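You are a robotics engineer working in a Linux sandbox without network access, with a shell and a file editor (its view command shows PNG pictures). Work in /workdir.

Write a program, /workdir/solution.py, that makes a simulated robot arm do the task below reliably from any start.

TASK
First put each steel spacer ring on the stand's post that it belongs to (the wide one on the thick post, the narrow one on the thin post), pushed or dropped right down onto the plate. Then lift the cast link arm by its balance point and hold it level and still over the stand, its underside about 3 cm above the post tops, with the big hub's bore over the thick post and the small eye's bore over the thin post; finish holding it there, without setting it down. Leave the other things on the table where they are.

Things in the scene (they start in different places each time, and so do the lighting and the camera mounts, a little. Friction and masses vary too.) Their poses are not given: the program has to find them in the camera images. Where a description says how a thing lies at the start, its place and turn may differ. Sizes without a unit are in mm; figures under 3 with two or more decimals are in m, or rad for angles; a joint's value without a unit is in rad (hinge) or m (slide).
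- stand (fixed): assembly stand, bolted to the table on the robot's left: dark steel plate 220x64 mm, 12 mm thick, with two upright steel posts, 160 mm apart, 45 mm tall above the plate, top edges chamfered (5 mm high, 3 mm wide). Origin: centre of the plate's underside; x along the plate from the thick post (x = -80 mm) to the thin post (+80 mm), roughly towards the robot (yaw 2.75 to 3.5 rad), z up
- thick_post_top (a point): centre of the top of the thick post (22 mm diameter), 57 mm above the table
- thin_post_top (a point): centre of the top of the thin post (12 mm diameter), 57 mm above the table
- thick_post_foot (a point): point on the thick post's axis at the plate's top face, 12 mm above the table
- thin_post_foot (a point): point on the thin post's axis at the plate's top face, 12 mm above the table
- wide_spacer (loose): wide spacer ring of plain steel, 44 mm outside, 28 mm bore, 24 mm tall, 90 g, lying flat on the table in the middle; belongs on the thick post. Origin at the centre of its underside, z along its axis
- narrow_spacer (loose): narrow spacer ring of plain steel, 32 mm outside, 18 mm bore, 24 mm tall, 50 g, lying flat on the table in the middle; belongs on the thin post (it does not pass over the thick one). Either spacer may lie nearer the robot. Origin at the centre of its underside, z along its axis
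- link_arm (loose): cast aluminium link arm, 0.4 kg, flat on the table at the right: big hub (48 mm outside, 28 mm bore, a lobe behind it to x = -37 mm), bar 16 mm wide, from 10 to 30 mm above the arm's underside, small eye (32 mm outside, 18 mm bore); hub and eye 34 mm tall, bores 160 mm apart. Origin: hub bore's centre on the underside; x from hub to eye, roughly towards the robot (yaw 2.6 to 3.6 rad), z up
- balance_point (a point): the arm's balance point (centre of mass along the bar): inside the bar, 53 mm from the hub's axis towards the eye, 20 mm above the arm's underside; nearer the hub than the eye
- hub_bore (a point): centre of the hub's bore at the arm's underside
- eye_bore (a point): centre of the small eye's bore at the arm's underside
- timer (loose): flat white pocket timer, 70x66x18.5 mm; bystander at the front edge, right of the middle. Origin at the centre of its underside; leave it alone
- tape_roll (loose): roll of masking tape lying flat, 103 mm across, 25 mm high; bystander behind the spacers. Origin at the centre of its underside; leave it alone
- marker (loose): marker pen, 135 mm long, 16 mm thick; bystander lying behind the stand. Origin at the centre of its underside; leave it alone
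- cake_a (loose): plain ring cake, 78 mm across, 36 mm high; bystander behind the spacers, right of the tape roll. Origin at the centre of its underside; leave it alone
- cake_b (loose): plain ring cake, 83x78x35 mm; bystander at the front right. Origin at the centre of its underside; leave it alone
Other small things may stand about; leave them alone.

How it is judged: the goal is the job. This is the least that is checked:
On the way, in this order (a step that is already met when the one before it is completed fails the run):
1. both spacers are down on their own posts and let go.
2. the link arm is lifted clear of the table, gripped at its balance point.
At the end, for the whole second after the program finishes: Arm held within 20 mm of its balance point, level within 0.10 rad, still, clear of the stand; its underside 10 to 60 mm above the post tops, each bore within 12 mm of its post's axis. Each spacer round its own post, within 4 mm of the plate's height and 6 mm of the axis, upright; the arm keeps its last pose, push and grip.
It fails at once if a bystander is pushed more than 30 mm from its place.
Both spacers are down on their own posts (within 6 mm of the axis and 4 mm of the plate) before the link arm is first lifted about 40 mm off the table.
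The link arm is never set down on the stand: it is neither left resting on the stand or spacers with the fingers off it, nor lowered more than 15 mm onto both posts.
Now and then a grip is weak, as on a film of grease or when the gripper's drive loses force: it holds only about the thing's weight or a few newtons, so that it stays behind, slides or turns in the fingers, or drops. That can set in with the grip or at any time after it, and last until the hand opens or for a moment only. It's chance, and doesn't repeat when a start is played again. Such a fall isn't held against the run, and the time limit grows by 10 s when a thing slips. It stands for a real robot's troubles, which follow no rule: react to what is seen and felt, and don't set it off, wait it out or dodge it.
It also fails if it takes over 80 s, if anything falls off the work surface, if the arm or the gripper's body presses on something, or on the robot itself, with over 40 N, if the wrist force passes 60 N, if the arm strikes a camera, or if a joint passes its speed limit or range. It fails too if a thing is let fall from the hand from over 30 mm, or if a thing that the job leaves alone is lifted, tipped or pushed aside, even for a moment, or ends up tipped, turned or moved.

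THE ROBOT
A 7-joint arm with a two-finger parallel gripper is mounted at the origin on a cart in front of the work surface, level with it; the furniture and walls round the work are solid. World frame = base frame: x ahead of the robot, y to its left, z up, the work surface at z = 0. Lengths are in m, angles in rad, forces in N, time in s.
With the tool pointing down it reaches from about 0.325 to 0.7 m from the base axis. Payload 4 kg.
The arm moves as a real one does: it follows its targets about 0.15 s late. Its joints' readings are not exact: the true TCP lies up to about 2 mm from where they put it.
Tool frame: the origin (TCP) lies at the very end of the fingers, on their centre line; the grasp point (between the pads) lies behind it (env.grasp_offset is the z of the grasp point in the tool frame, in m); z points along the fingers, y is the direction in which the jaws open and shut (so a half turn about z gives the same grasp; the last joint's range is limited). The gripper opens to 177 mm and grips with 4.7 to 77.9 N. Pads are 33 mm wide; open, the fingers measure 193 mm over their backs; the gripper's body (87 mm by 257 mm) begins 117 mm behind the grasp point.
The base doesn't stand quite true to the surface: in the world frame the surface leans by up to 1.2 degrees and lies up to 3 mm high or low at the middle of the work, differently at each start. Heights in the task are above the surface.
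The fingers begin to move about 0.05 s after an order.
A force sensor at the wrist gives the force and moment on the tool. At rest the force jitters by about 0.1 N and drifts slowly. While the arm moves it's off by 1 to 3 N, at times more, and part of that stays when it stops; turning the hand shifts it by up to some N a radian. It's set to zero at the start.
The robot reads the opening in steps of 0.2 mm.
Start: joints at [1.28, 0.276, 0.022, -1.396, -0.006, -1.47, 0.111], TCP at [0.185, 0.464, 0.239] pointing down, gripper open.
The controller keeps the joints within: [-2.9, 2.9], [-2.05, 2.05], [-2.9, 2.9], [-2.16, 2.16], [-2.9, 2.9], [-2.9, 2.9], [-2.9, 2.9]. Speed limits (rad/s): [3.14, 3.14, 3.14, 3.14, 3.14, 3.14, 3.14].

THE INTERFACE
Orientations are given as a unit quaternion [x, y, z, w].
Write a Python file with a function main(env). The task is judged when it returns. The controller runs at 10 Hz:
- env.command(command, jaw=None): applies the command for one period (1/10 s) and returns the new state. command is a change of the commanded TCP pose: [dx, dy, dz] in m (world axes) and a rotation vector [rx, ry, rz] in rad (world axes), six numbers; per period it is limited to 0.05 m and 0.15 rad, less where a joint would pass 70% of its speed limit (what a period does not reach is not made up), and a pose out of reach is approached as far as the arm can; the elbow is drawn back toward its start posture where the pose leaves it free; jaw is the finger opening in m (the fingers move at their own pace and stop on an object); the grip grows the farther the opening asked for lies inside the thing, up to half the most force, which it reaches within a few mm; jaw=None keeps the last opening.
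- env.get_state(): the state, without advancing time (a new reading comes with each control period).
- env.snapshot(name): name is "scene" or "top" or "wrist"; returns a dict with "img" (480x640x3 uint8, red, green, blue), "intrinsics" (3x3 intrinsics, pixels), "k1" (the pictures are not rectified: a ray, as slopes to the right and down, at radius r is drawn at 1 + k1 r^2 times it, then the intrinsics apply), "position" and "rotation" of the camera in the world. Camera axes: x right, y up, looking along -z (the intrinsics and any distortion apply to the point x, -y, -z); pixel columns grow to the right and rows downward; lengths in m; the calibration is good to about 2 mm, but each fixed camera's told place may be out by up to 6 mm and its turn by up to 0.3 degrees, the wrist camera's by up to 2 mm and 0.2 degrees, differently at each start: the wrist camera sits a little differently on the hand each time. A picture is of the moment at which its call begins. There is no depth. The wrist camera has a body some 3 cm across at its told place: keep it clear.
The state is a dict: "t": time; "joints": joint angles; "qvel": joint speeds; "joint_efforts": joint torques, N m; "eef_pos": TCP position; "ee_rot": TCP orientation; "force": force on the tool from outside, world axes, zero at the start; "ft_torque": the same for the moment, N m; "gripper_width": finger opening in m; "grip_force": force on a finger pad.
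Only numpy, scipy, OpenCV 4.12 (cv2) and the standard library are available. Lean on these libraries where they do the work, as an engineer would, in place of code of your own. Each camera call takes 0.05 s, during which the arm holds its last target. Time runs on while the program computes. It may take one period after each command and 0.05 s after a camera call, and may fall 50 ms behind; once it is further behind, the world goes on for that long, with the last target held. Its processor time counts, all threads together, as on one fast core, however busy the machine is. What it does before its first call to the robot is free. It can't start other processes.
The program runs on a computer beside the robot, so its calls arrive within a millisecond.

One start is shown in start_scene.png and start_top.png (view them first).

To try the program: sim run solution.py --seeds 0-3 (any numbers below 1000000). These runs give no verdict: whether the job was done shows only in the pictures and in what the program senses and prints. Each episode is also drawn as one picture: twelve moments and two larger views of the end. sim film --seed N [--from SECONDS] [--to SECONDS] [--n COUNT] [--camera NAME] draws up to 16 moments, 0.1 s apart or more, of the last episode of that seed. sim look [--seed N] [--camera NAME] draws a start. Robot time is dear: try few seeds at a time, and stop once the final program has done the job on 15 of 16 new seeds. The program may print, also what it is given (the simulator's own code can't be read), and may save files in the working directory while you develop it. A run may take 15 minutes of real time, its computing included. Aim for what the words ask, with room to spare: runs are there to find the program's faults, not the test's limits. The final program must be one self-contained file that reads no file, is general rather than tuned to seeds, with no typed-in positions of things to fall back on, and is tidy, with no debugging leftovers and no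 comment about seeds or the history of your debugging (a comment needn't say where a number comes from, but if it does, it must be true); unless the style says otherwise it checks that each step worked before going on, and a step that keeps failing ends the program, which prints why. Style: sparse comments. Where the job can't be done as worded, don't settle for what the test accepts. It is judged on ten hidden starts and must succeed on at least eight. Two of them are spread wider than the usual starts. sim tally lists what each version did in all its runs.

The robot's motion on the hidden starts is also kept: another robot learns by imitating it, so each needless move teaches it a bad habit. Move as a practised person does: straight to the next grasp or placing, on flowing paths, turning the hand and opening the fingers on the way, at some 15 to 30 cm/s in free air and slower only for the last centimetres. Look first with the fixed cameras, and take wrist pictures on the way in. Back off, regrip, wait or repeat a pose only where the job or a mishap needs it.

View /workdir/start_scene.png

View /workdir/start_top.png

```bash
cd /workdir; ls -la; sim --help; sim run --help; sim look --help; sim film --help; nproc; python3 -V; python3 -c "import scipy, numpy; print(scipy.__version__, numpy.__version__)"; pip list 2>/dev/null
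```

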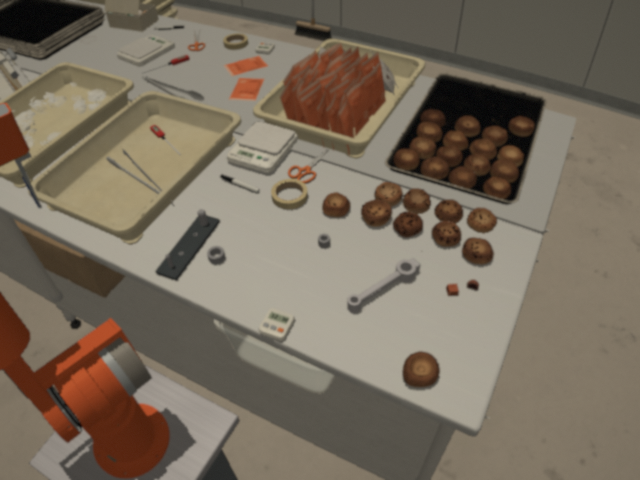

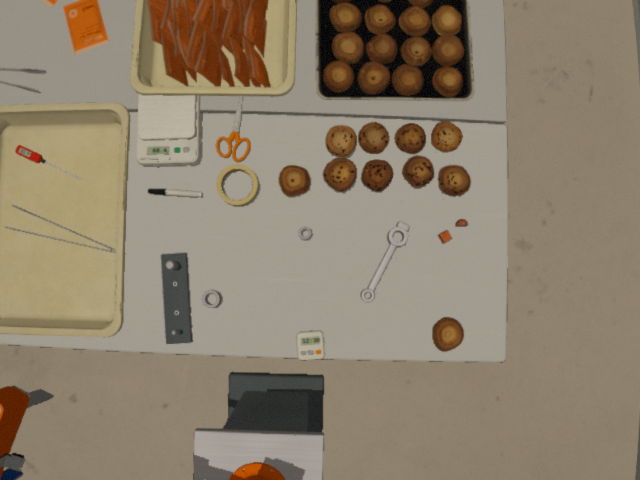

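```text
total 776
drwxr-xr-x  3 agent agent   4096 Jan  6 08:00 .
drwxr-xr-x 23 root  root    4096 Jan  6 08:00 ..
drwxr-xr-x  2 agent agent   4096 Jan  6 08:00 pics
-rw-r--r--  1 agent agent 366046 Jan  1  1970 start_scene.png
-rw-r--r--  1 agent agent 409989 Jan  1  1970 start_top.png
usage: sim [-h] {run,look,film,tally} ...

positional arguments:
  {run,look,film,tally}

options:
  -h, --help            show this help message and exit
usage: sim run [-h] [--seeds SEEDS] [--film] program

positional arguments:
  program

options:
  -h, --help     show this help message and exit
  --seeds SEEDS
  --film
usage: sim look [-h] [--seed SEED] [--camera CAMERA]

options:
  -h, --help       show this help message and exit
  --seed SEED
  --camera CAMERA
usage: sim film [-h] [--seed SEED] [--from START] [--to STOP] [--n N]
                [--camera CAMERA]

options:
  -h, --help       show this help message and exit
  --seed SEED
  --from START
  --to STOP
  --n N
  --camera CAMERA
4
Python 3.13.15
1.16.1 2.3.5
```

```bash
cd /workdir; mkdir -p d; cat > probe.py <<'E'
import numpy as np, pickle, time, os
def main(env):
    s=env.get_state(); print(s, env.grasp_offset, [a for a in dir(env) if not a.startswith('_')])
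    out={}
    for n in ('top','scene','wrist'):
        out[n]=env.snapshot(n); print(n,{k:v for k,v in out[n].items() if k!='img'})
    out['s']=s
    i=len(os.listdir('/workdir/d'))
    pickle.dump(out,open(f'/workdir/d/p{i}.pk','wb'))
E
sim run probe.py --seeds 0; ls d pics; sim look --seed 1; sim look --seed 1 --camera wrist
```

```text
seed 0: ran (1.45 s)
  peaks (forces smoothed over 0.04 s; joint_speed as a share of its limit): {'wrist_N': 0.01, 'joint_speed': 0.0}
  printed:
    {'t': 0.0, 'joints': array([ 1.28081859,  0.27573048,  0.02606607, -1.39631438, -0.0039879 ,
           -1.46776775,  0.1117698 ]), 'qvel': array([-0.00079237, -0.00066499, -0.00091378,  0.00056011,  0.00101047,
            0.00159725,  0.0002776 ]), 'joint_efforts': array([ -0.14252023, -29.08168029,  -0.96512361,  15.36358182,
            -1.03369258,  -0.06548344,   0.04870788]), 'eef_pos': array([0.18288209, 0.46624475, 0.23823716]), 'ee_rot': array([ 8.26875315e-01,  5.62382335e-01, -3.08324298e-04, -1.79628412e-03]), 'force': array([0., 0., 0.]), 'ft_torque': array([-0.00313207, -0.00202594, -0.00471114]), 'grip_force': 0.0, 'gripper_width': 0.177406} -0.0115 ['IKError', 'command', 'get_state', 'grasp_offset', 'snapshot']
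    top {'intrinsics': array([[570.64662812,   0.        , 318.83113261],
           [  0.        , 570.64662812, 243.14074048],
           [  0.        ,   0.        ,   1.        ]]), 'k1': -0.1531789964480728, 'position': array([ 0.548989  , -0.11803029,  1.38061649]), 'rotation': array([ 0.02298098, -0.01614441, -0.70597188,  0.70768279])}
    scene {'intrinsics': array([[516.10711494,   0.        , 330.3405359 ],
           [  0.        , 516.10711494, 243.31528085],
           [  0.        ,   0.        ,   1.        ]]), 'k1': -0.13313871389425574, 'position': array([-0.12666625, -0.53869709,  0.99001763]), 'rotation': array([ 0.31166158, -0.17236276, -0.49287595,  0.79387117])}
    wrist {'intrinsics': array([[392.18329625,   0.        , 310.51565714],
           [  0.        , 392.18329625, 245.98106097],
           [  0.        ,   0.        ,   1.        ]]), 'k1': 0.02117536158246641, 'position': array([0.19531407, 0.53551039, 0.46327765]), 'rotation': array([-0.09773733,  0.01996108, -0.18603111,  0.97746683])}
1 run
d:
p0.pk

pics:
picture: /workdir/pics/look_1.png
picture: /workdir/pics/look_2.png
```

View /workdir/pics/look_1.png

View /workdir/pics/look_2.png

```bash
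cd /workdir; for s in 2 3 4 5 6 7 8 9 10 11 12 13; do sim look --seed $s --camera top; done; python3 -c "
import pickle,cv2,numpy as np
from scipy.spatial.transform import Rotation as R
d=pickle.load(open('d/p0.pk','rb'))
cv2.imwrite('a.png',cv2.resize(d['top']['img'][180:380,130:470,::-1],None,fx=4,fy=4,interpolation=cv2.INTER_CUBIC))
s=d['s'];Rt=R.from_quat(s['ee_rot']);w=d['wrist']
print(Rt.as_matrix().round(3),Rt.inv().apply(w['position']-s['eef_pos']),(Rt.inv()*R.from_quat(w['rotation'])).as_matrix().round(3))
"
```

View /workdir/a.png

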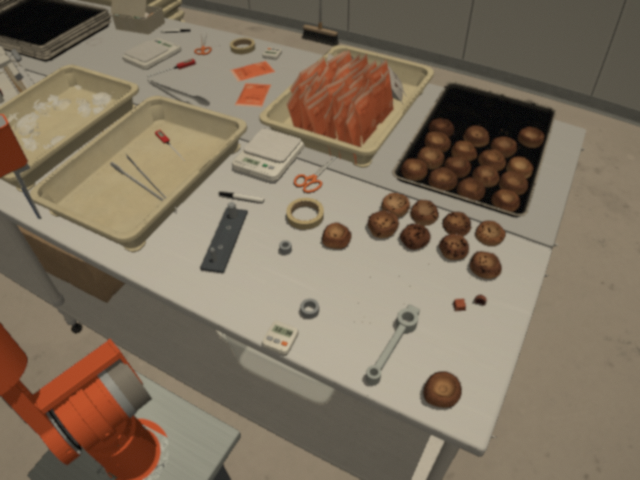

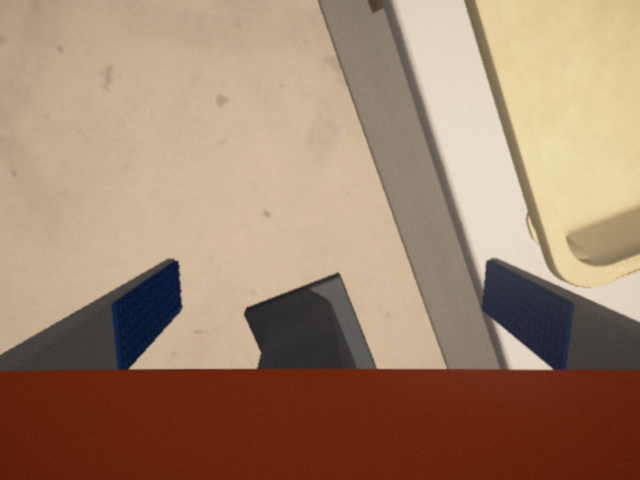

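```text
picture: /workdir/pics/look_3.png
picture: /workdir/pics/look_4.png
picture: /workdir/pics/look_5.png
picture: /workdir/pics/look_6.png
picture: /workdir/pics/look_7.png
picture: /workdir/pics/look_8.png
picture: /workdir/pics/look_9.png
picture: /workdir/pics/look_10.png
picture: /workdir/pics/look_11.png
picture: /workdir/pics/look_12.png
picture: /workdir/pics/look_13.png
picture: /workdir/pics/look_14.png
[[ 0.367  0.93  -0.003]
 [ 0.93  -0.367  0.003]
 [ 0.002 -0.003 -1.   ]] [ 0.06932799 -0.01463569 -0.22488871] [[-0.     0.98   0.2  ]
 [ 1.     0.    -0.001]
 [-0.001  0.2   -0.98 ]]
```

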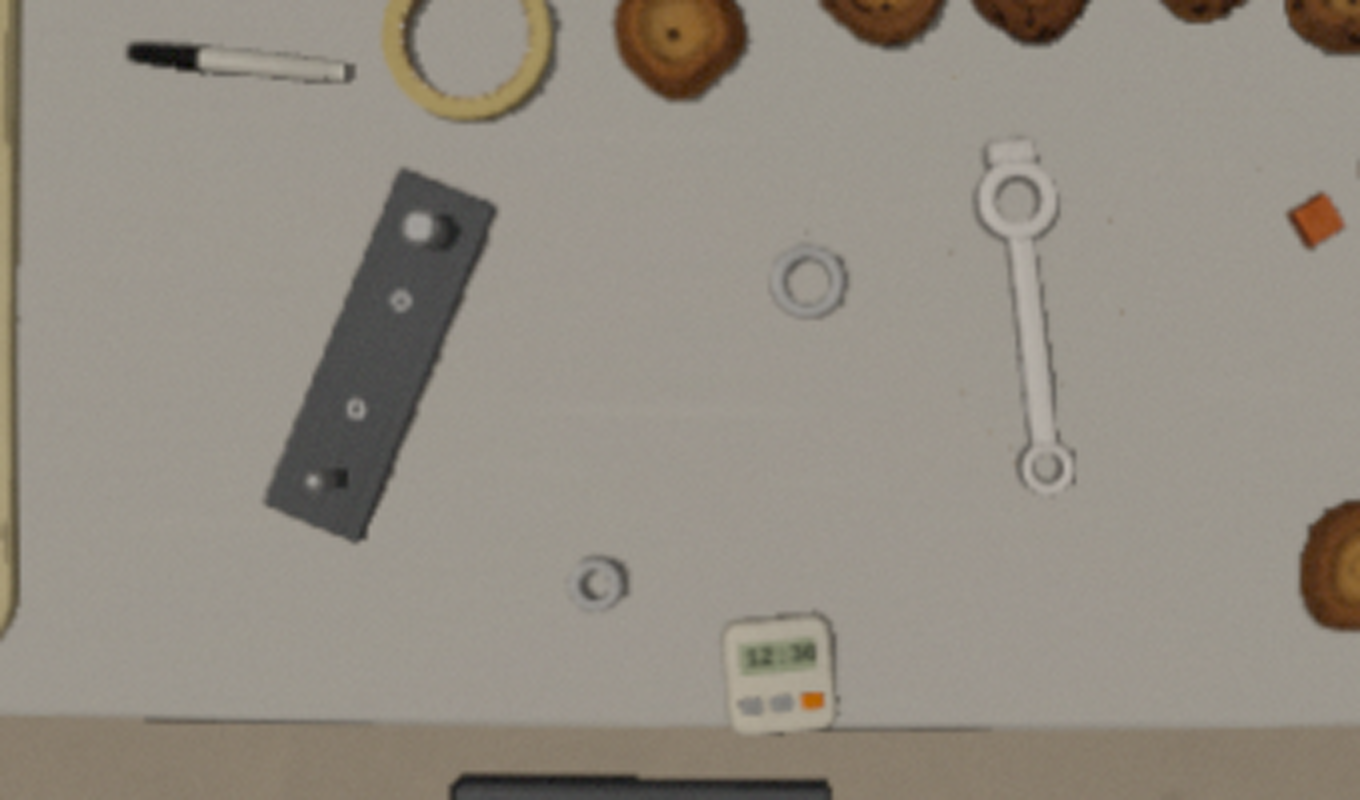

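```bash
cd /workdir; python3 -c "
import cv2,numpy as np
ims=[cv2.resize(cv2.imread(f'pics/look_{i}.png')[150:390,110:490],None,fx=1.5,fy=1.5,interpolation=cv2.INTER_CUBIC) for i in range(3,15)]
cv2.imwrite('a.png',np.vstack([np.hstack(ims[i*3:i*3+3]) for i in range(4)]))"
```

View /workdir/a.png

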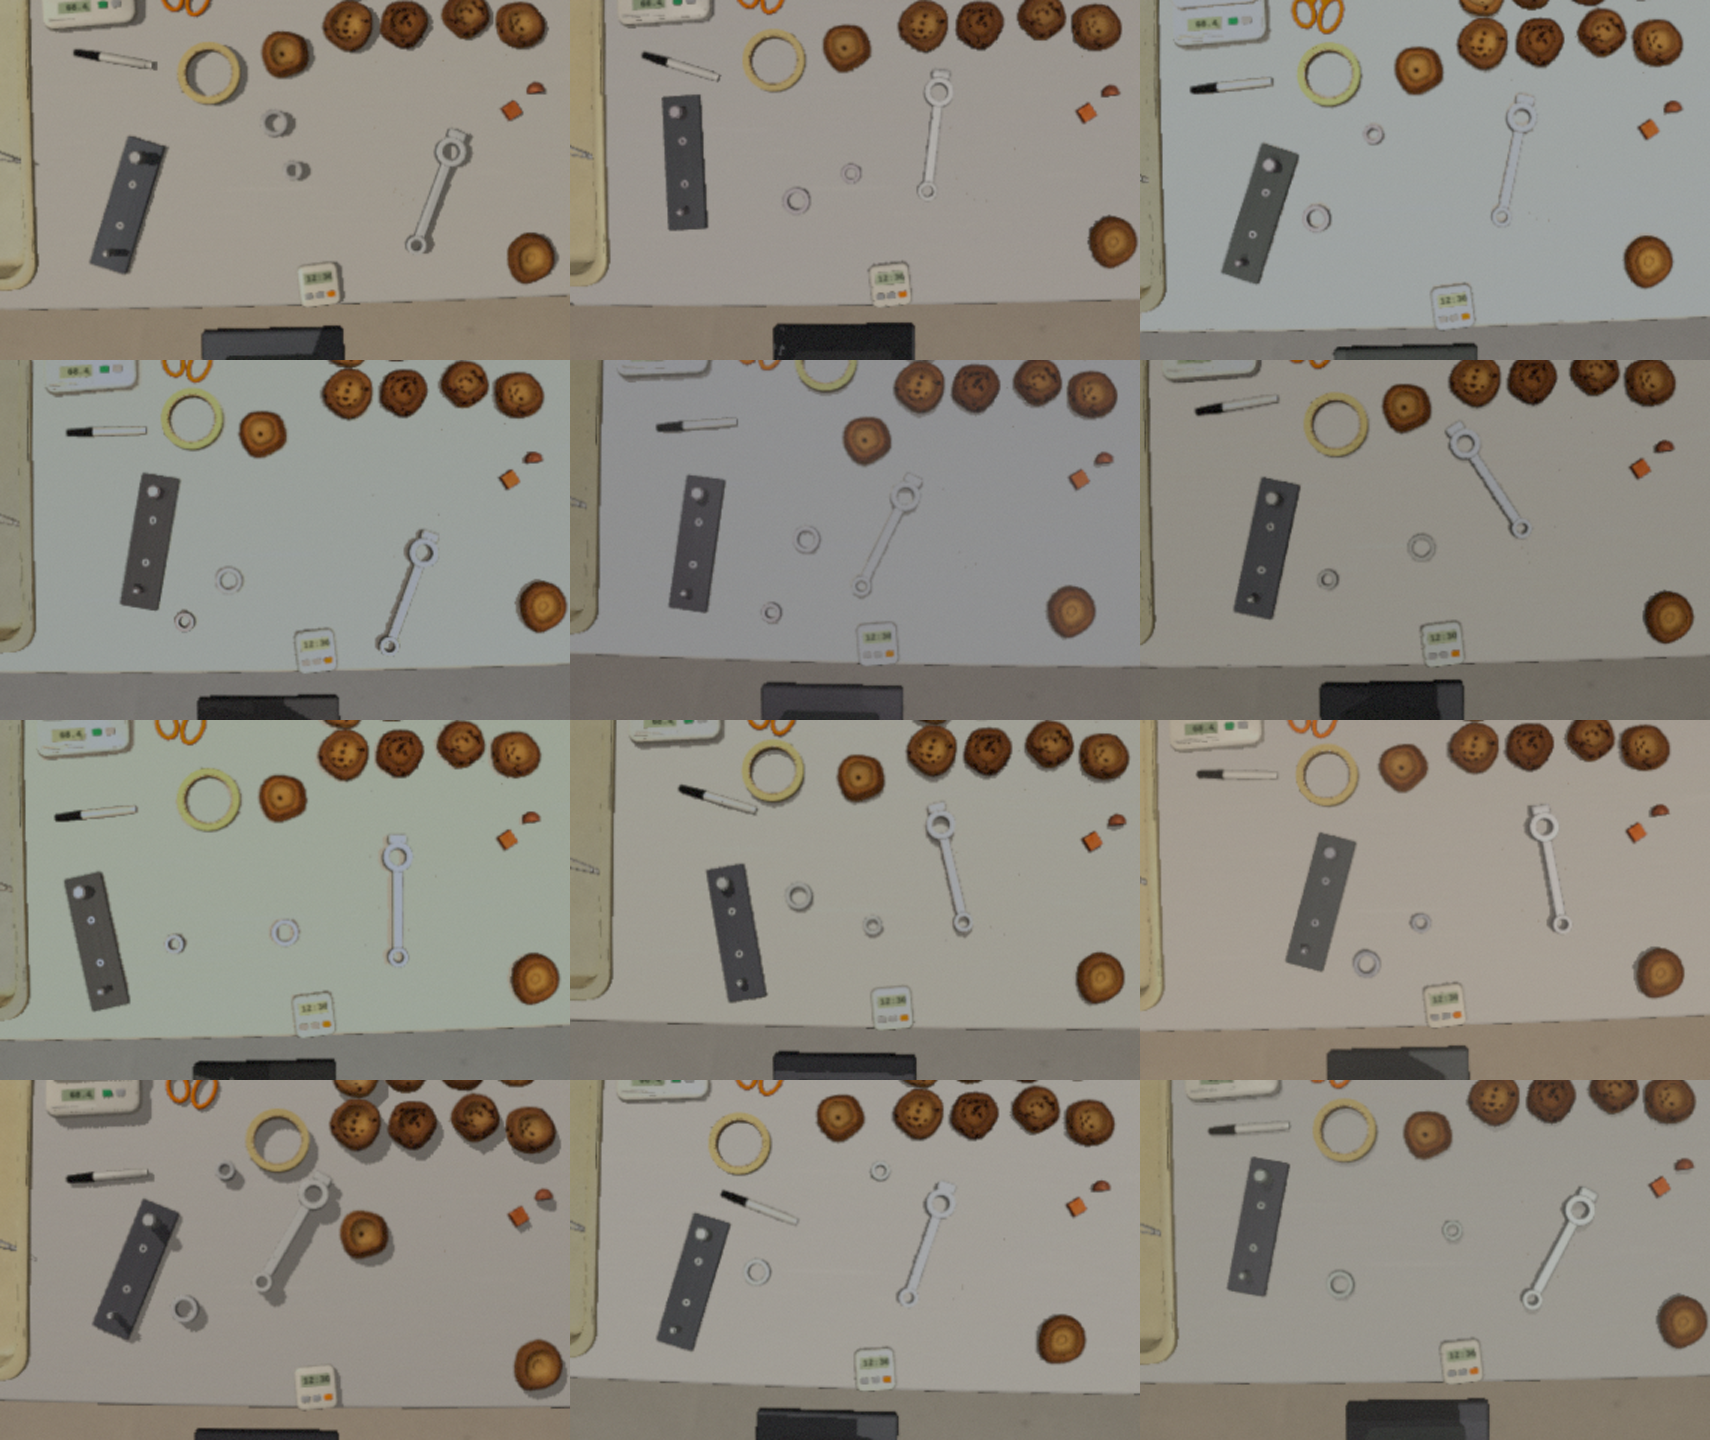

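```bash
cd /workdir; mkdir -p tops; for i in $(seq 3 14); do cp pics/look_$i.png tops/s$((i-1)).png; done
for s in $(seq 14 61); do f=$(sim look --seed $s --camera top | sed 's/picture: //'); mv $f tops/s$s.png; done; ls tops | wc -l
cat > vis.py <<'E'
import cv2
import numpy as np
from scipy.optimize import least_squares
from scipy.spatial.transform import Rotation

cv2.setNumThreads(1)

RING_H = 0.024
RINGS = {"wide": (0.022, 0.014), "narrow": (0.016, 0.009)}
POSTS = {"wide": (-0.08, 0.011), "narrow": (0.08, 0.006)}
PLATE_H, POST_H = 0.012, 0.057
LINK_H, BALANCE = 0.034, 0.053
CELL = 0.002
MAP_X, MAP_Y = np.arange(0.25, 0.83, CELL), np.arange(-0.48, 0.44, CELL)


def rot2(a):
    return np.array([[np.cos(a), -np.sin(a)], [np.sin(a), np.cos(a)]])


def wrap(a):
    return (a + np.pi) % (2 * np.pi) - np.pi


class View:
    def __init__(self, shot):
        self.img = shot["img"]
        self.K, self.k1 = np.asarray(shot["intrinsics"]), shot["k1"]
        self.pos = np.asarray(shot["position"])
        self.axes = Rotation.from_quat(shot["rotation"]).as_matrix() * [1, -1, -1]

    def project(self, points):
        c = (points - self.pos) @ self.axes
        s = c[..., :2] / np.maximum(c[..., 2:], 1e-3)
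        r2 = np.minimum((s * s).sum(-1, keepdims=True), 1.5)
        return s * (1 + self.k1 * r2) * self.K.diagonal()[:2] + self.K[:2, 2]

    def plan(self, z):
        x, y = np.meshgrid(MAP_X, MAP_Y, indexing="ij")
        uv = self.project(np.dstack([x, y, np.full_like(x, z)])).astype(np.float32)
        return cv2.remap(self.img, uv, None, cv2.INTER_CUBIC, borderMode=cv2.BORDER_REPLICATE)


def cell_xy(ij):
    return np.array([MAP_X[0], MAP_Y[0]]) + CELL * np.asarray(ij, float)


def arc(centre, r, n):
    a = np.arange(n) * 2 * np.pi / n
    normal = np.c_[np.cos(a), np.sin(a)]
    return np.asarray(centre) + r * normal, normal


def line(a, b, n):
    a, b = np.asarray(a, float), np.asarray(b, float)
    d = (b - a) / np.linalg.norm(b - a)
    return np.linspace(a, b, n), np.tile([d[1], -d[0]], (n, 1))


def join(*parts):
    return tuple(np.concatenate(p) for p in zip(*parts))


LINK_OUTLINE = join(arc((0, 0), 0.024, 40), arc((0, 0), 0.014, 28), arc((0.16, 0), 0.016, 30), arc((0.16, 0), 0.009, 18),
                    line((0.028, -0.008), (0.14, -0.008), 36), line((0.14, 0.008), (0.028, 0.008), 36))


def edge_kernel(outline, yaw, half):
    pts, normal = outline
    ij = np.rint(pts @ rot2(yaw).T / CELL).astype(int) + half
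    twice = 2 * (np.arctan2(normal[:, 1], normal[:, 0]) + yaw)
    k = np.zeros((2 * half + 1, 2 * half + 1, 2), np.float32)
    np.add.at(k, (ij[:, 0], ij[:, 1]), np.c_[np.cos(twice), np.sin(twice)] / len(pts))
    return k


class PlanMap:
    def __init__(self, view, z=0.026):
        self.rgb = view.plan(z).astype(np.float32)
        small = cv2.resize(self.rgb, None, fx=0.25, fy=0.25, interpolation=cv2.INTER_AREA).astype(np.uint8)
        self.table = np.median(small[12:55, 15:100].reshape(-1, 3), axis=0)
        rel = cv2.GaussianBlur(self.rgb / self.table.astype(np.float32), (0, 0), 0.7)
        self.grey = rel.mean(2)
        self.tint = rel.max(2) - rel.min(2)
        gx, gy = (cv2.Sobel(self.grey, -1, *d, scale=1 / 8) for d in ((0, 1), (1, 0)))
        power = gx * gx + gy * gy
        self.slope = np.sqrt(power)
        field = np.dstack([gx * gx - gy * gy, 2 * gx * gy]) / (power + 0.012 ** 2)[..., None]
        self.coloured = cv2.morphologyEx((self.tint > 0.22 * self.grey).astype(np.uint8), cv2.MORPH_OPEN, np.ones((3, 3)))
        field[cv2.dilate(self.coloured, np.ones((5, 5))) > 0] = 0
        self.field = cv2.GaussianBlur(field, (0, 0), 0.6)

    def match(self, kernel):
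        return sum(cv2.filter2D(self.field[..., c], -1, kernel[..., c], borderType=cv2.BORDER_CONSTANT) for c in (0, 1))

    def stand(self):
        best = None
        for level in (0.5, 0.6, 0.7, 0.8):
            dark = ((self.grey < level) & (self.coloured == 0)).astype(np.uint8)
            dark = cv2.morphologyEx(cv2.morphologyEx(dark, cv2.MORPH_CLOSE, np.ones((3, 3))), cv2.MORPH_OPEN, np.ones((5, 5)))
            for c in cv2.findContours(dark, cv2.RETR_EXTERNAL, cv2.CHAIN_APPROX_SIMPLE)[0]:
                (j, i), (w, h), deg = cv2.minAreaRect(c)
                yaw = np.pi / 2 - np.radians(deg) if w > h else -np.radians(deg)
                miss = abs((max(w, h) + 1) * CELL - 0.22) + abs((min(w, h) + 1) * CELL - 0.064)
                if miss < 0.03 and (best is None or miss < best[0]):
                    best = miss, cell_xy((i, j)), np.pi + wrap(2 * yaw) / 2
        return best

    def erase(self, xy, yaw, x0, x1, half_width):
        corners = np.array([[x0, -half_width], [x1, -half_width], [x1, half_width], [x0, half_width]]) @ rot2(yaw).T + xy
        cv2.fillConvexPoly(self.field, np.rint((corners - cell_xy((0, 0))) / CELL)[:, ::-1].astype(np.int32), (0, 0))

    def ring_scores(self, ro, ri):
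        return self.match(edge_kernel(join(arc((0, 0), ro, 90), arc((0, 0), ri, 60)), 0, 14))

    def link(self):
        hubs = peaks(self.ring_scores(0.024, 0.014), 12)
        pts, normal = LINK_OUTLINE
        yaws = np.radians(np.arange(0, 360, 1.5))
        turn = np.moveaxis(rot2(yaws), -1, 0)
        offs = np.einsum("aij,pj->api", turn, pts) / CELL
        twice = 2 * (np.arctan2(normal[:, 1], normal[:, 0]) + yaws[:, None])
        want = np.dstack([np.cos(twice), np.sin(twice)])
        def score(ij, sel):
            got = cv2.remap(self.field, (offs[sel] + ij)[..., ::-1].astype(np.float32), None, cv2.INTER_LINEAR)
            return (got * want[sel]).sum(2).mean(1)
        best = (0,)
        for _, ij in hubs:
            a = score(ij, slice(None)).argmax()
            sel = np.arange(a - 2, a + 3) % len(yaws)
            for d in np.ndindex(3, 3):
                s = score(ij + d - 1, sel)
                if s.max() > best[0]:
                    best = s.max(), cell_xy(ij + d - 1), yaws[sel[s.argmax()]]
        return best


def peaks(score, n):
    ij = np.argwhere((score >= cv2.dilate(score, np.ones((13, 13)))) & (score > 0.1))
    value = score[ij[:, 0], ij[:, 1]]
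    return [(value[k], ij[k]) for k in np.argsort(-value)[:n]]
E
cat > t1.py <<'E'
from vis import *
import pickle,time
d=pickle.load(open('d/p0.pk','rb'))['top']
ims=[]
for s in range(2,62):
    d['img']=cv2.imread(f'tops/s{s}.png')[...,::-1].copy()
    t=time.time();m=PlanMap(View(d));st=m.stand();l=m.link()
    if st: m.erase(st[1],st[2],-.115,.115,.037)
    m.erase(l[1],l[2],-.04,.028,.026);m.erase(l[1],l[2],0,.18,.018)
    P={k:peaks(m.ring_scores(*RINGS[k]),3) for k in RINGS}
    im=m.rgb[...,::-1].astype(np.uint8).copy()
    px=lambda xy:tuple(np.rint((xy-cell_xy((0,0)))/CELL)[::-1].astype(int).tolist())
    cv2.line(im,px(l[1]),px(l[1]+rot2(l[2])@[.16,0]),(0,0,255))
    if st: cv2.line(im,px(st[1]),px(st[1]+rot2(st[2])@[.08,0]),(0,255,255))
    for k,c in zip(P,((255,0,0),(0,160,0))): cv2.circle(im,px(cell_xy(P[k][0][1])),16 if k=='wide' else 13,c)
    print(s,'%.2f'%(time.time()-t),st and round(st[0],4),round(l[0],2),{k:[(round(float(v),2),*i.tolist()) for v,i in P[k]] for k in P})
    cv2.putText(im,str(s),(5,20),0,.6,(0,0,255));ims.append(im[:250,40:])
for k in range(3): cv2.imwrite(f'a{k}.png',np.vstack([np.hstack(ims[k*20+i*4:k*20+i*4+4]) for i in range(5)]))
E
python3 t1.py
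```

View /workdir/a1.png

```text
60
2 0.16 0.0088 0.72 {'wide': [(0.62, 201, 215), (0.49, 162, 203), (0.35, 29, 193)], 'narrow': [(0.6, 201, 217), (0.59, 163, 205), (0.5, 81, 177)]}
3 0.15 0.0058 0.62 {'wide': [(0.63, 139, 254), (0.4, 159, 213), (0.39, 80, 190)], 'narrow': [(0.67, 139, 256), (0.53, 162, 212), (0.49, 80, 176)]}
4 0.15 0.0034 0.52 {'wide': [(0.68, 125, 294), (0.48, 193, 251), (0.39, 63, 196)], 'narrow': [(0.66, 190, 250), (0.65, 125, 296), (0.45, 61, 193)]}
5 0.15 0.0055 0.54 {'wide': [(0.59, 123, 252), (0.52, 91, 290), (0.35, 77, 180)], 'narrow': [(0.71, 124, 254), (0.65, 92, 291), (0.35, 76, 179)]}
6 0.15 0.006 0.54 {'wide': [(0.64, 153, 249), (0.47, 97, 275), (0.34, 81, 200)], 'narrow': [(0.71, 155, 249), (0.64, 99, 275), (0.46, 81, 185)]}
7 0.15 0.0022 0.62 {'wide': [(0.65, 148, 213), (0.57, 125, 288), (0.38, 35, 189)], 'narrow': [(0.74, 125, 286), (0.6, 150, 213), (0.48, 81, 189)]}
8 0.16 0.0052 0.58 {'wide': [(0.59, 131, 208), (0.41, 120, 298), (0.35, 71, 195)], 'narrow': [(0.64, 130, 210), (0.52, 121, 296), (0.37, 56, 195)]}
9 0.15 0.0041 0.59 {'wide': [(0.71, 155, 254), (0.51, 135, 195), (0.37, 77, 189)], 'narrow': [(0.77, 158, 255), (0.66, 133, 196), (0.48, 78, 174)]}
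10 0.15 0.0052 0.65 {'wide': [(0.74, 106, 258), (0.48, 139, 213), (0.36, 79, 203)], 'narrow': [(0.71, 139, 215), (0.71, 105, 257), (0.49, 80, 188)]}
11 0.17 0.0026 0.63 {'wide': [(0.58, 117, 288), (0.38, 228, 258), (0.34, 60, 192)], 'narrow': [(0.65, 117, 290), (0.57, 228, 258), (0.5, 63, 179)]}
12 0.19 0.0053 0.5 {'wide': [(0.62, 146, 286), (0.41, 76, 202), (0.38, 225, 189)], 'narrow': [(0.63, 146, 288), (0.53, 225, 192), (0.47, 75, 200)]}
13 0.16 0.0037 0.76 {'wide': [(0.66, 136, 275), (0.48, 178, 190), (0.36, 82, 189)], 'narrow': [(0.72, 136, 277), (0.54, 176, 188), (0.47, 83, 174)]}
14 0.16 0.0019 0.5 {'wide': [(0.77, 154, 272), (0.53, 212, 210), (0.36, 63, 191)], 'narrow': [(0.75, 152, 271), (0.65, 214, 210), (0.49, 66, 177)]}
15 0.17 0.0022 0.55 {'wide': [(0.63, 125, 223), (0.4, 150, 205), (0.37, 74, 191)], 'narrow': [(0.74, 124, 225), (0.51, 152, 208), (0.45, 75, 176)]}
16 0.16 0.0051 0.52 {'wide': [(0.66, 130, 263), (0.51, 138, 297), (0.39, 79, 191)], 'narrow': [(0.72, 129, 265), (0.68, 138, 295), (0.46, 80, 177)]}
17 0.13 0.0028 0.63 {'wide': [(0.75, 102, 277), (0.56, 146, 274), (0.36, 78, 191)], 'narrow': [(0.71, 104, 278), (0.68, 147, 272), (0.5, 81, 177)]}
18 0.15 0.0053 0.64 {'wide': [(0.69, 99, 262), (0.45, 219, 214), (0.36, 74, 189)], 'narrow': [(0.69, 98, 264), (0.61, 219, 212), (0.48, 76, 174)]}
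19 0.14 0.0055 0.65 {'wide': [(0.72, 107, 272), (0.42, 182, 197), (0.34, 74, 195)], 'narrow': [(0.72, 108, 274), (0.58, 183, 196), (0.48, 76, 180)]}
20 0.16 0.0062 0.66 {'wide': [(0.69, 167, 203), (0.42, 93, 237), (0.4, 171, 214)], 'narrow': [(0.7, 93, 235), (0.65, 166, 201), (0.53, 98, 247)]}
21 0.16 0.004 0.59 {'wide': [(0.75, 217, 237), (0.5, 132, 226), (0.4, 67, 204)], 'narrow': [(0.77, 218, 235), (0.65, 134, 229), (0.58, 173, 304)]}
22 0.17 0.006 0.58 {'wide': [(0.65, 134, 262), (0.5, 129, 195), (0.45, 206, 355)], 'narrow': [(0.71, 134, 265), (0.56, 204, 357), (0.55, 130, 192)]}
23 0.16 0.0055 0.81 {'wide': [(0.7, 164, 200), (0.49, 209, 279), (0.41, 160, 183)], 'narrow': [(0.63, 167, 200), (0.62, 207, 280), (0.48, 81, 193)]}
24 0.18 0.004 0.57 {'wide': [(0.66, 214, 194), (0.54, 160, 245), (0.33, 82, 175)], 'narrow': [(0.65, 216, 194), (0.57, 158, 244), (0.33, 35, 169)]}
25 0.16 0.004 0.69 {'wide': [(0.61, 213, 276), (0.38, 118, 222), (0.35, 197, 274)], 'narrow': [(0.61, 116, 223), (0.6, 212, 275), (0.43, 209, 17)]}
26 0.15 0.002 0.62 {'wide': [(0.67, 136, 196), (0.54, 234, 241), (0.46, 208, 317)], 'narrow': [(0.68, 231, 240), (0.67, 134, 197), (0.55, 206, 315)]}
27 0.18 0.0057 0.58 {'wide': [(0.69, 98, 308), (0.56, 221, 239), (0.38, 83, 205)], 'narrow': [(0.77, 98, 310), (0.68, 220, 240), (0.5, 84, 190)]}
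28 0.16 0.002 0.7 {'wide': [(0.7, 105, 308), (0.56, 158, 237), (0.39, 72, 202)], 'narrow': [(0.74, 107, 310), (0.59, 156, 239), (0.48, 76, 188)]}
29 0.17 0.0046 0.63 {'wide': [(0.58, 126, 190), (0.38, 154, 214), (0.37, 19, 175)], 'narrow': [(0.57, 125, 188), (0.52, 156, 212), (0.51, 68, 179)]}
30 0.18 0.007 0.62 {'wide': [(0.59, 166, 224), (0.59, 168, 275), (0.38, 82, 194)], 'narrow': [(0.65, 169, 274), (0.58, 167, 221), (0.49, 82, 179)]}
31 0.17 0.0045 0.6 {'wide': [(0.67, 145, 211), (0.54, 193, 268), (0.4, 76, 200)], 'narrow': [(0.74, 147, 209), (0.56, 191, 270), (0.47, 78, 185)]}
32 0.18 0.0041 0.53 {'wide': [(0.65, 170, 267), (0.41, 164, 197), (0.36, 23, 279)], 'narrow': [(0.64, 170, 269), (0.58, 163, 200), (0.44, 73, 185)]}
33 0.16 0.0071 0.57 {'wide': [(0.72, 130, 268), (0.53, 138, 233), (0.41, 64, 188)], 'narrow': [(0.76, 130, 270), (0.63, 139, 231), (0.47, 65, 173)]}
34 0.17 0.0042 0.67 {'wide': [(0.65, 182, 199), (0.55, 100, 305), (0.35, 81, 193)], 'narrow': [(0.76, 183, 197), (0.68, 102, 304), (0.46, 82, 178)]}
35 0.17 0.0049 0.62 {'wide': [(0.68, 157, 263), (0.53, 122, 212), (0.34, 75, 183)], 'narrow': [(0.71, 124, 211), (0.64, 157, 266), (0.49, 73, 183)]}
36 0.15 0.0036 0.61 {'wide': [(0.71, 95, 252), (0.5, 181, 251), (0.37, 68, 187)], 'narrow': [(0.64, 93, 253), (0.57, 179, 253), (0.48, 68, 173)]}
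37 0.16 0.0056 0.59 {'wide': [(0.73, 207, 207), (0.53, 127, 229), (0.37, 69, 194)], 'narrow': [(0.79, 129, 227), (0.71, 207, 209), (0.48, 70, 180)]}
38 0.16 0.0053 0.66 {'wide': [(0.75, 135, 205), (0.54, 171, 205), (0.36, 66, 192)], 'narrow': [(0.68, 169, 204), (0.66, 135, 207), (0.49, 67, 177)]}
39 0.16 0.0052 0.59 {'wide': [(0.65, 199, 206), (0.51, 187, 265), (0.37, 83, 187)], 'narrow': [(0.71, 197, 207), (0.61, 189, 264), (0.5, 83, 173)]}
40 0.18 0.0032 0.68 {'wide': [(0.69, 187, 189), (0.57, 126, 240), (0.35, 71, 189)], 'narrow': [(0.72, 188, 191), (0.62, 125, 238), (0.5, 70, 174)]}
41 0.17 0.0049 0.65 {'wide': [(0.63, 122, 287), (0.39, 62, 196), (0.33, 150, 209)], 'narrow': [(0.64, 122, 289), (0.52, 150, 206), (0.47, 65, 181)]}
42 0.17 0.0034 0.65 {'wide': [(0.68, 175, 217), (0.61, 127, 261), (0.35, 63, 201)], 'narrow': [(0.73, 177, 216), (0.59, 127, 263), (0.47, 66, 187)]}
43 0.18 0.0039 0.58 {'wide': [(0.67, 226, 224), (0.52, 169, 277), (0.38, 80, 192)], 'narrow': [(0.64, 170, 278), (0.63, 224, 224), (0.48, 81, 177)]}
44 0.16 0.0042 0.57 {'wide': [(0.62, 156, 281), (0.51, 142, 229), (0.38, 73, 188)], 'narrow': [(0.67, 145, 230), (0.57, 154, 281), (0.51, 76, 174)]}
45 0.17 0.0043 0.77 {'wide': [(0.69, 135, 209), (0.43, 167, 267), (0.31, 66, 194)], 'narrow': [(0.7, 168, 267), (0.52, 137, 210), (0.49, 158, 256)]}
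46 0.15 0.0028 0.57 {'wide': [(0.69, 199, 243), (0.53, 114, 203), (0.35, 82, 187)], 'narrow': [(0.74, 201, 245), (0.62, 116, 205), (0.45, 82, 172)]}
47 0.16 0.0037 0.62 {'wide': [(0.65, 122, 193), (0.5, 182, 197), (0.37, 78, 186)], 'narrow': [(0.72, 120, 196), (0.57, 181, 198), (0.54, 78, 171)]}
48 0.17 0.0037 0.61 {'wide': [(0.67, 122, 227), (0.57, 151, 275), (0.35, 68, 191)], 'narrow': [(0.72, 125, 227), (0.61, 149, 274), (0.5, 69, 176)]}
49 0.17 0.0045 0.62 {'wide': [(0.72, 120, 170), (0.59, 186, 255), (0.39, 21, 178)], 'narrow': [(0.7, 118, 170), (0.67, 188, 254), (0.48, 72, 177)]}
50 0.17 0.0076 0.69 {'wide': [(0.67, 128, 170), (0.51, 192, 195), (0.33, 75, 179)], 'narrow': [(0.71, 128, 173), (0.59, 190, 192), (0.5, 73, 180)]}
51 0.15 0.0032 0.61 {'wide': [(0.66, 160, 194), (0.61, 188, 283), (0.37, 81, 207)], 'narrow': [(0.68, 157, 194), (0.62, 189, 281), (0.46, 80, 192)]}
52 0.15 0.003 0.79 {'wide': [(0.61, 122, 266), (0.37, 124, 247), (0.35, 71, 196)], 'narrow': [(0.64, 122, 265), (0.51, 231, 233), (0.49, 74, 182)]}
53 0.16 0.0041 0.71 {'wide': [(0.72, 147, 281), (0.51, 188, 266), (0.38, 75, 187)], 'narrow': [(0.73, 146, 283), (0.64, 186, 265), (0.5, 78, 173)]}
54 0.17 0.0063 0.52 {'wide': [(0.62, 93, 234), (0.43, 194, 209), (0.35, 74, 197)], 'narrow': [(0.69, 91, 235), (0.59, 193, 210), (0.48, 75, 183)]}
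55 0.18 0.003 0.63 {'wide': [(0.66, 165, 222), (0.51, 136, 285), (0.39, 74, 201)], 'narrow': [(0.71, 167, 221), (0.65, 136, 283), (0.5, 75, 186)]}
56 0.15 0.0044 0.6 {'wide': [(0.62, 177, 236), (0.51, 117, 222), (0.35, 72, 198)], 'narrow': [(0.63, 119, 220), (0.59, 180, 235), (0.49, 74, 183)]}
57 0.14 0.0042 0.6 {'wide': [(0.68, 141, 276), (0.5, 130, 237), (0.36, 64, 186)], 'narrow': [(0.7, 140, 278), (0.66, 130, 234), (0.49, 67, 172)]}
58 0.13 0.0054 0.61 {'wide': [(0.7, 236, 289), (0.56, 155, 253), (0.38, 78, 207)], 'narrow': [(0.79, 238, 291), (0.67, 157, 254), (0.49, 79, 192)]}
59 0.17 0.0053 0.54 {'wide': [(0.6, 150, 202), (0.45, 106, 213), (0.38, 67, 201)], 'narrow': [(0.71, 108, 212), (0.54, 150, 204), (0.47, 68, 186)]}
60 0.16 0.0034 0.75 {'wide': [(0.66, 168, 213), (0.51, 186, 292), (0.33, 78, 175)], 'narrow': [(0.71, 189, 294), (0.51, 76, 176), (0.48, 75, 188)]}
61 0.14 0.005 0.64 {'wide': [(0.63, 161, 205), (0.43, 167, 245), (0.37, 30, 168)], 'narrow': [(0.71, 161, 207), (0.56, 166, 242), (0.47, 81, 171)]}
```

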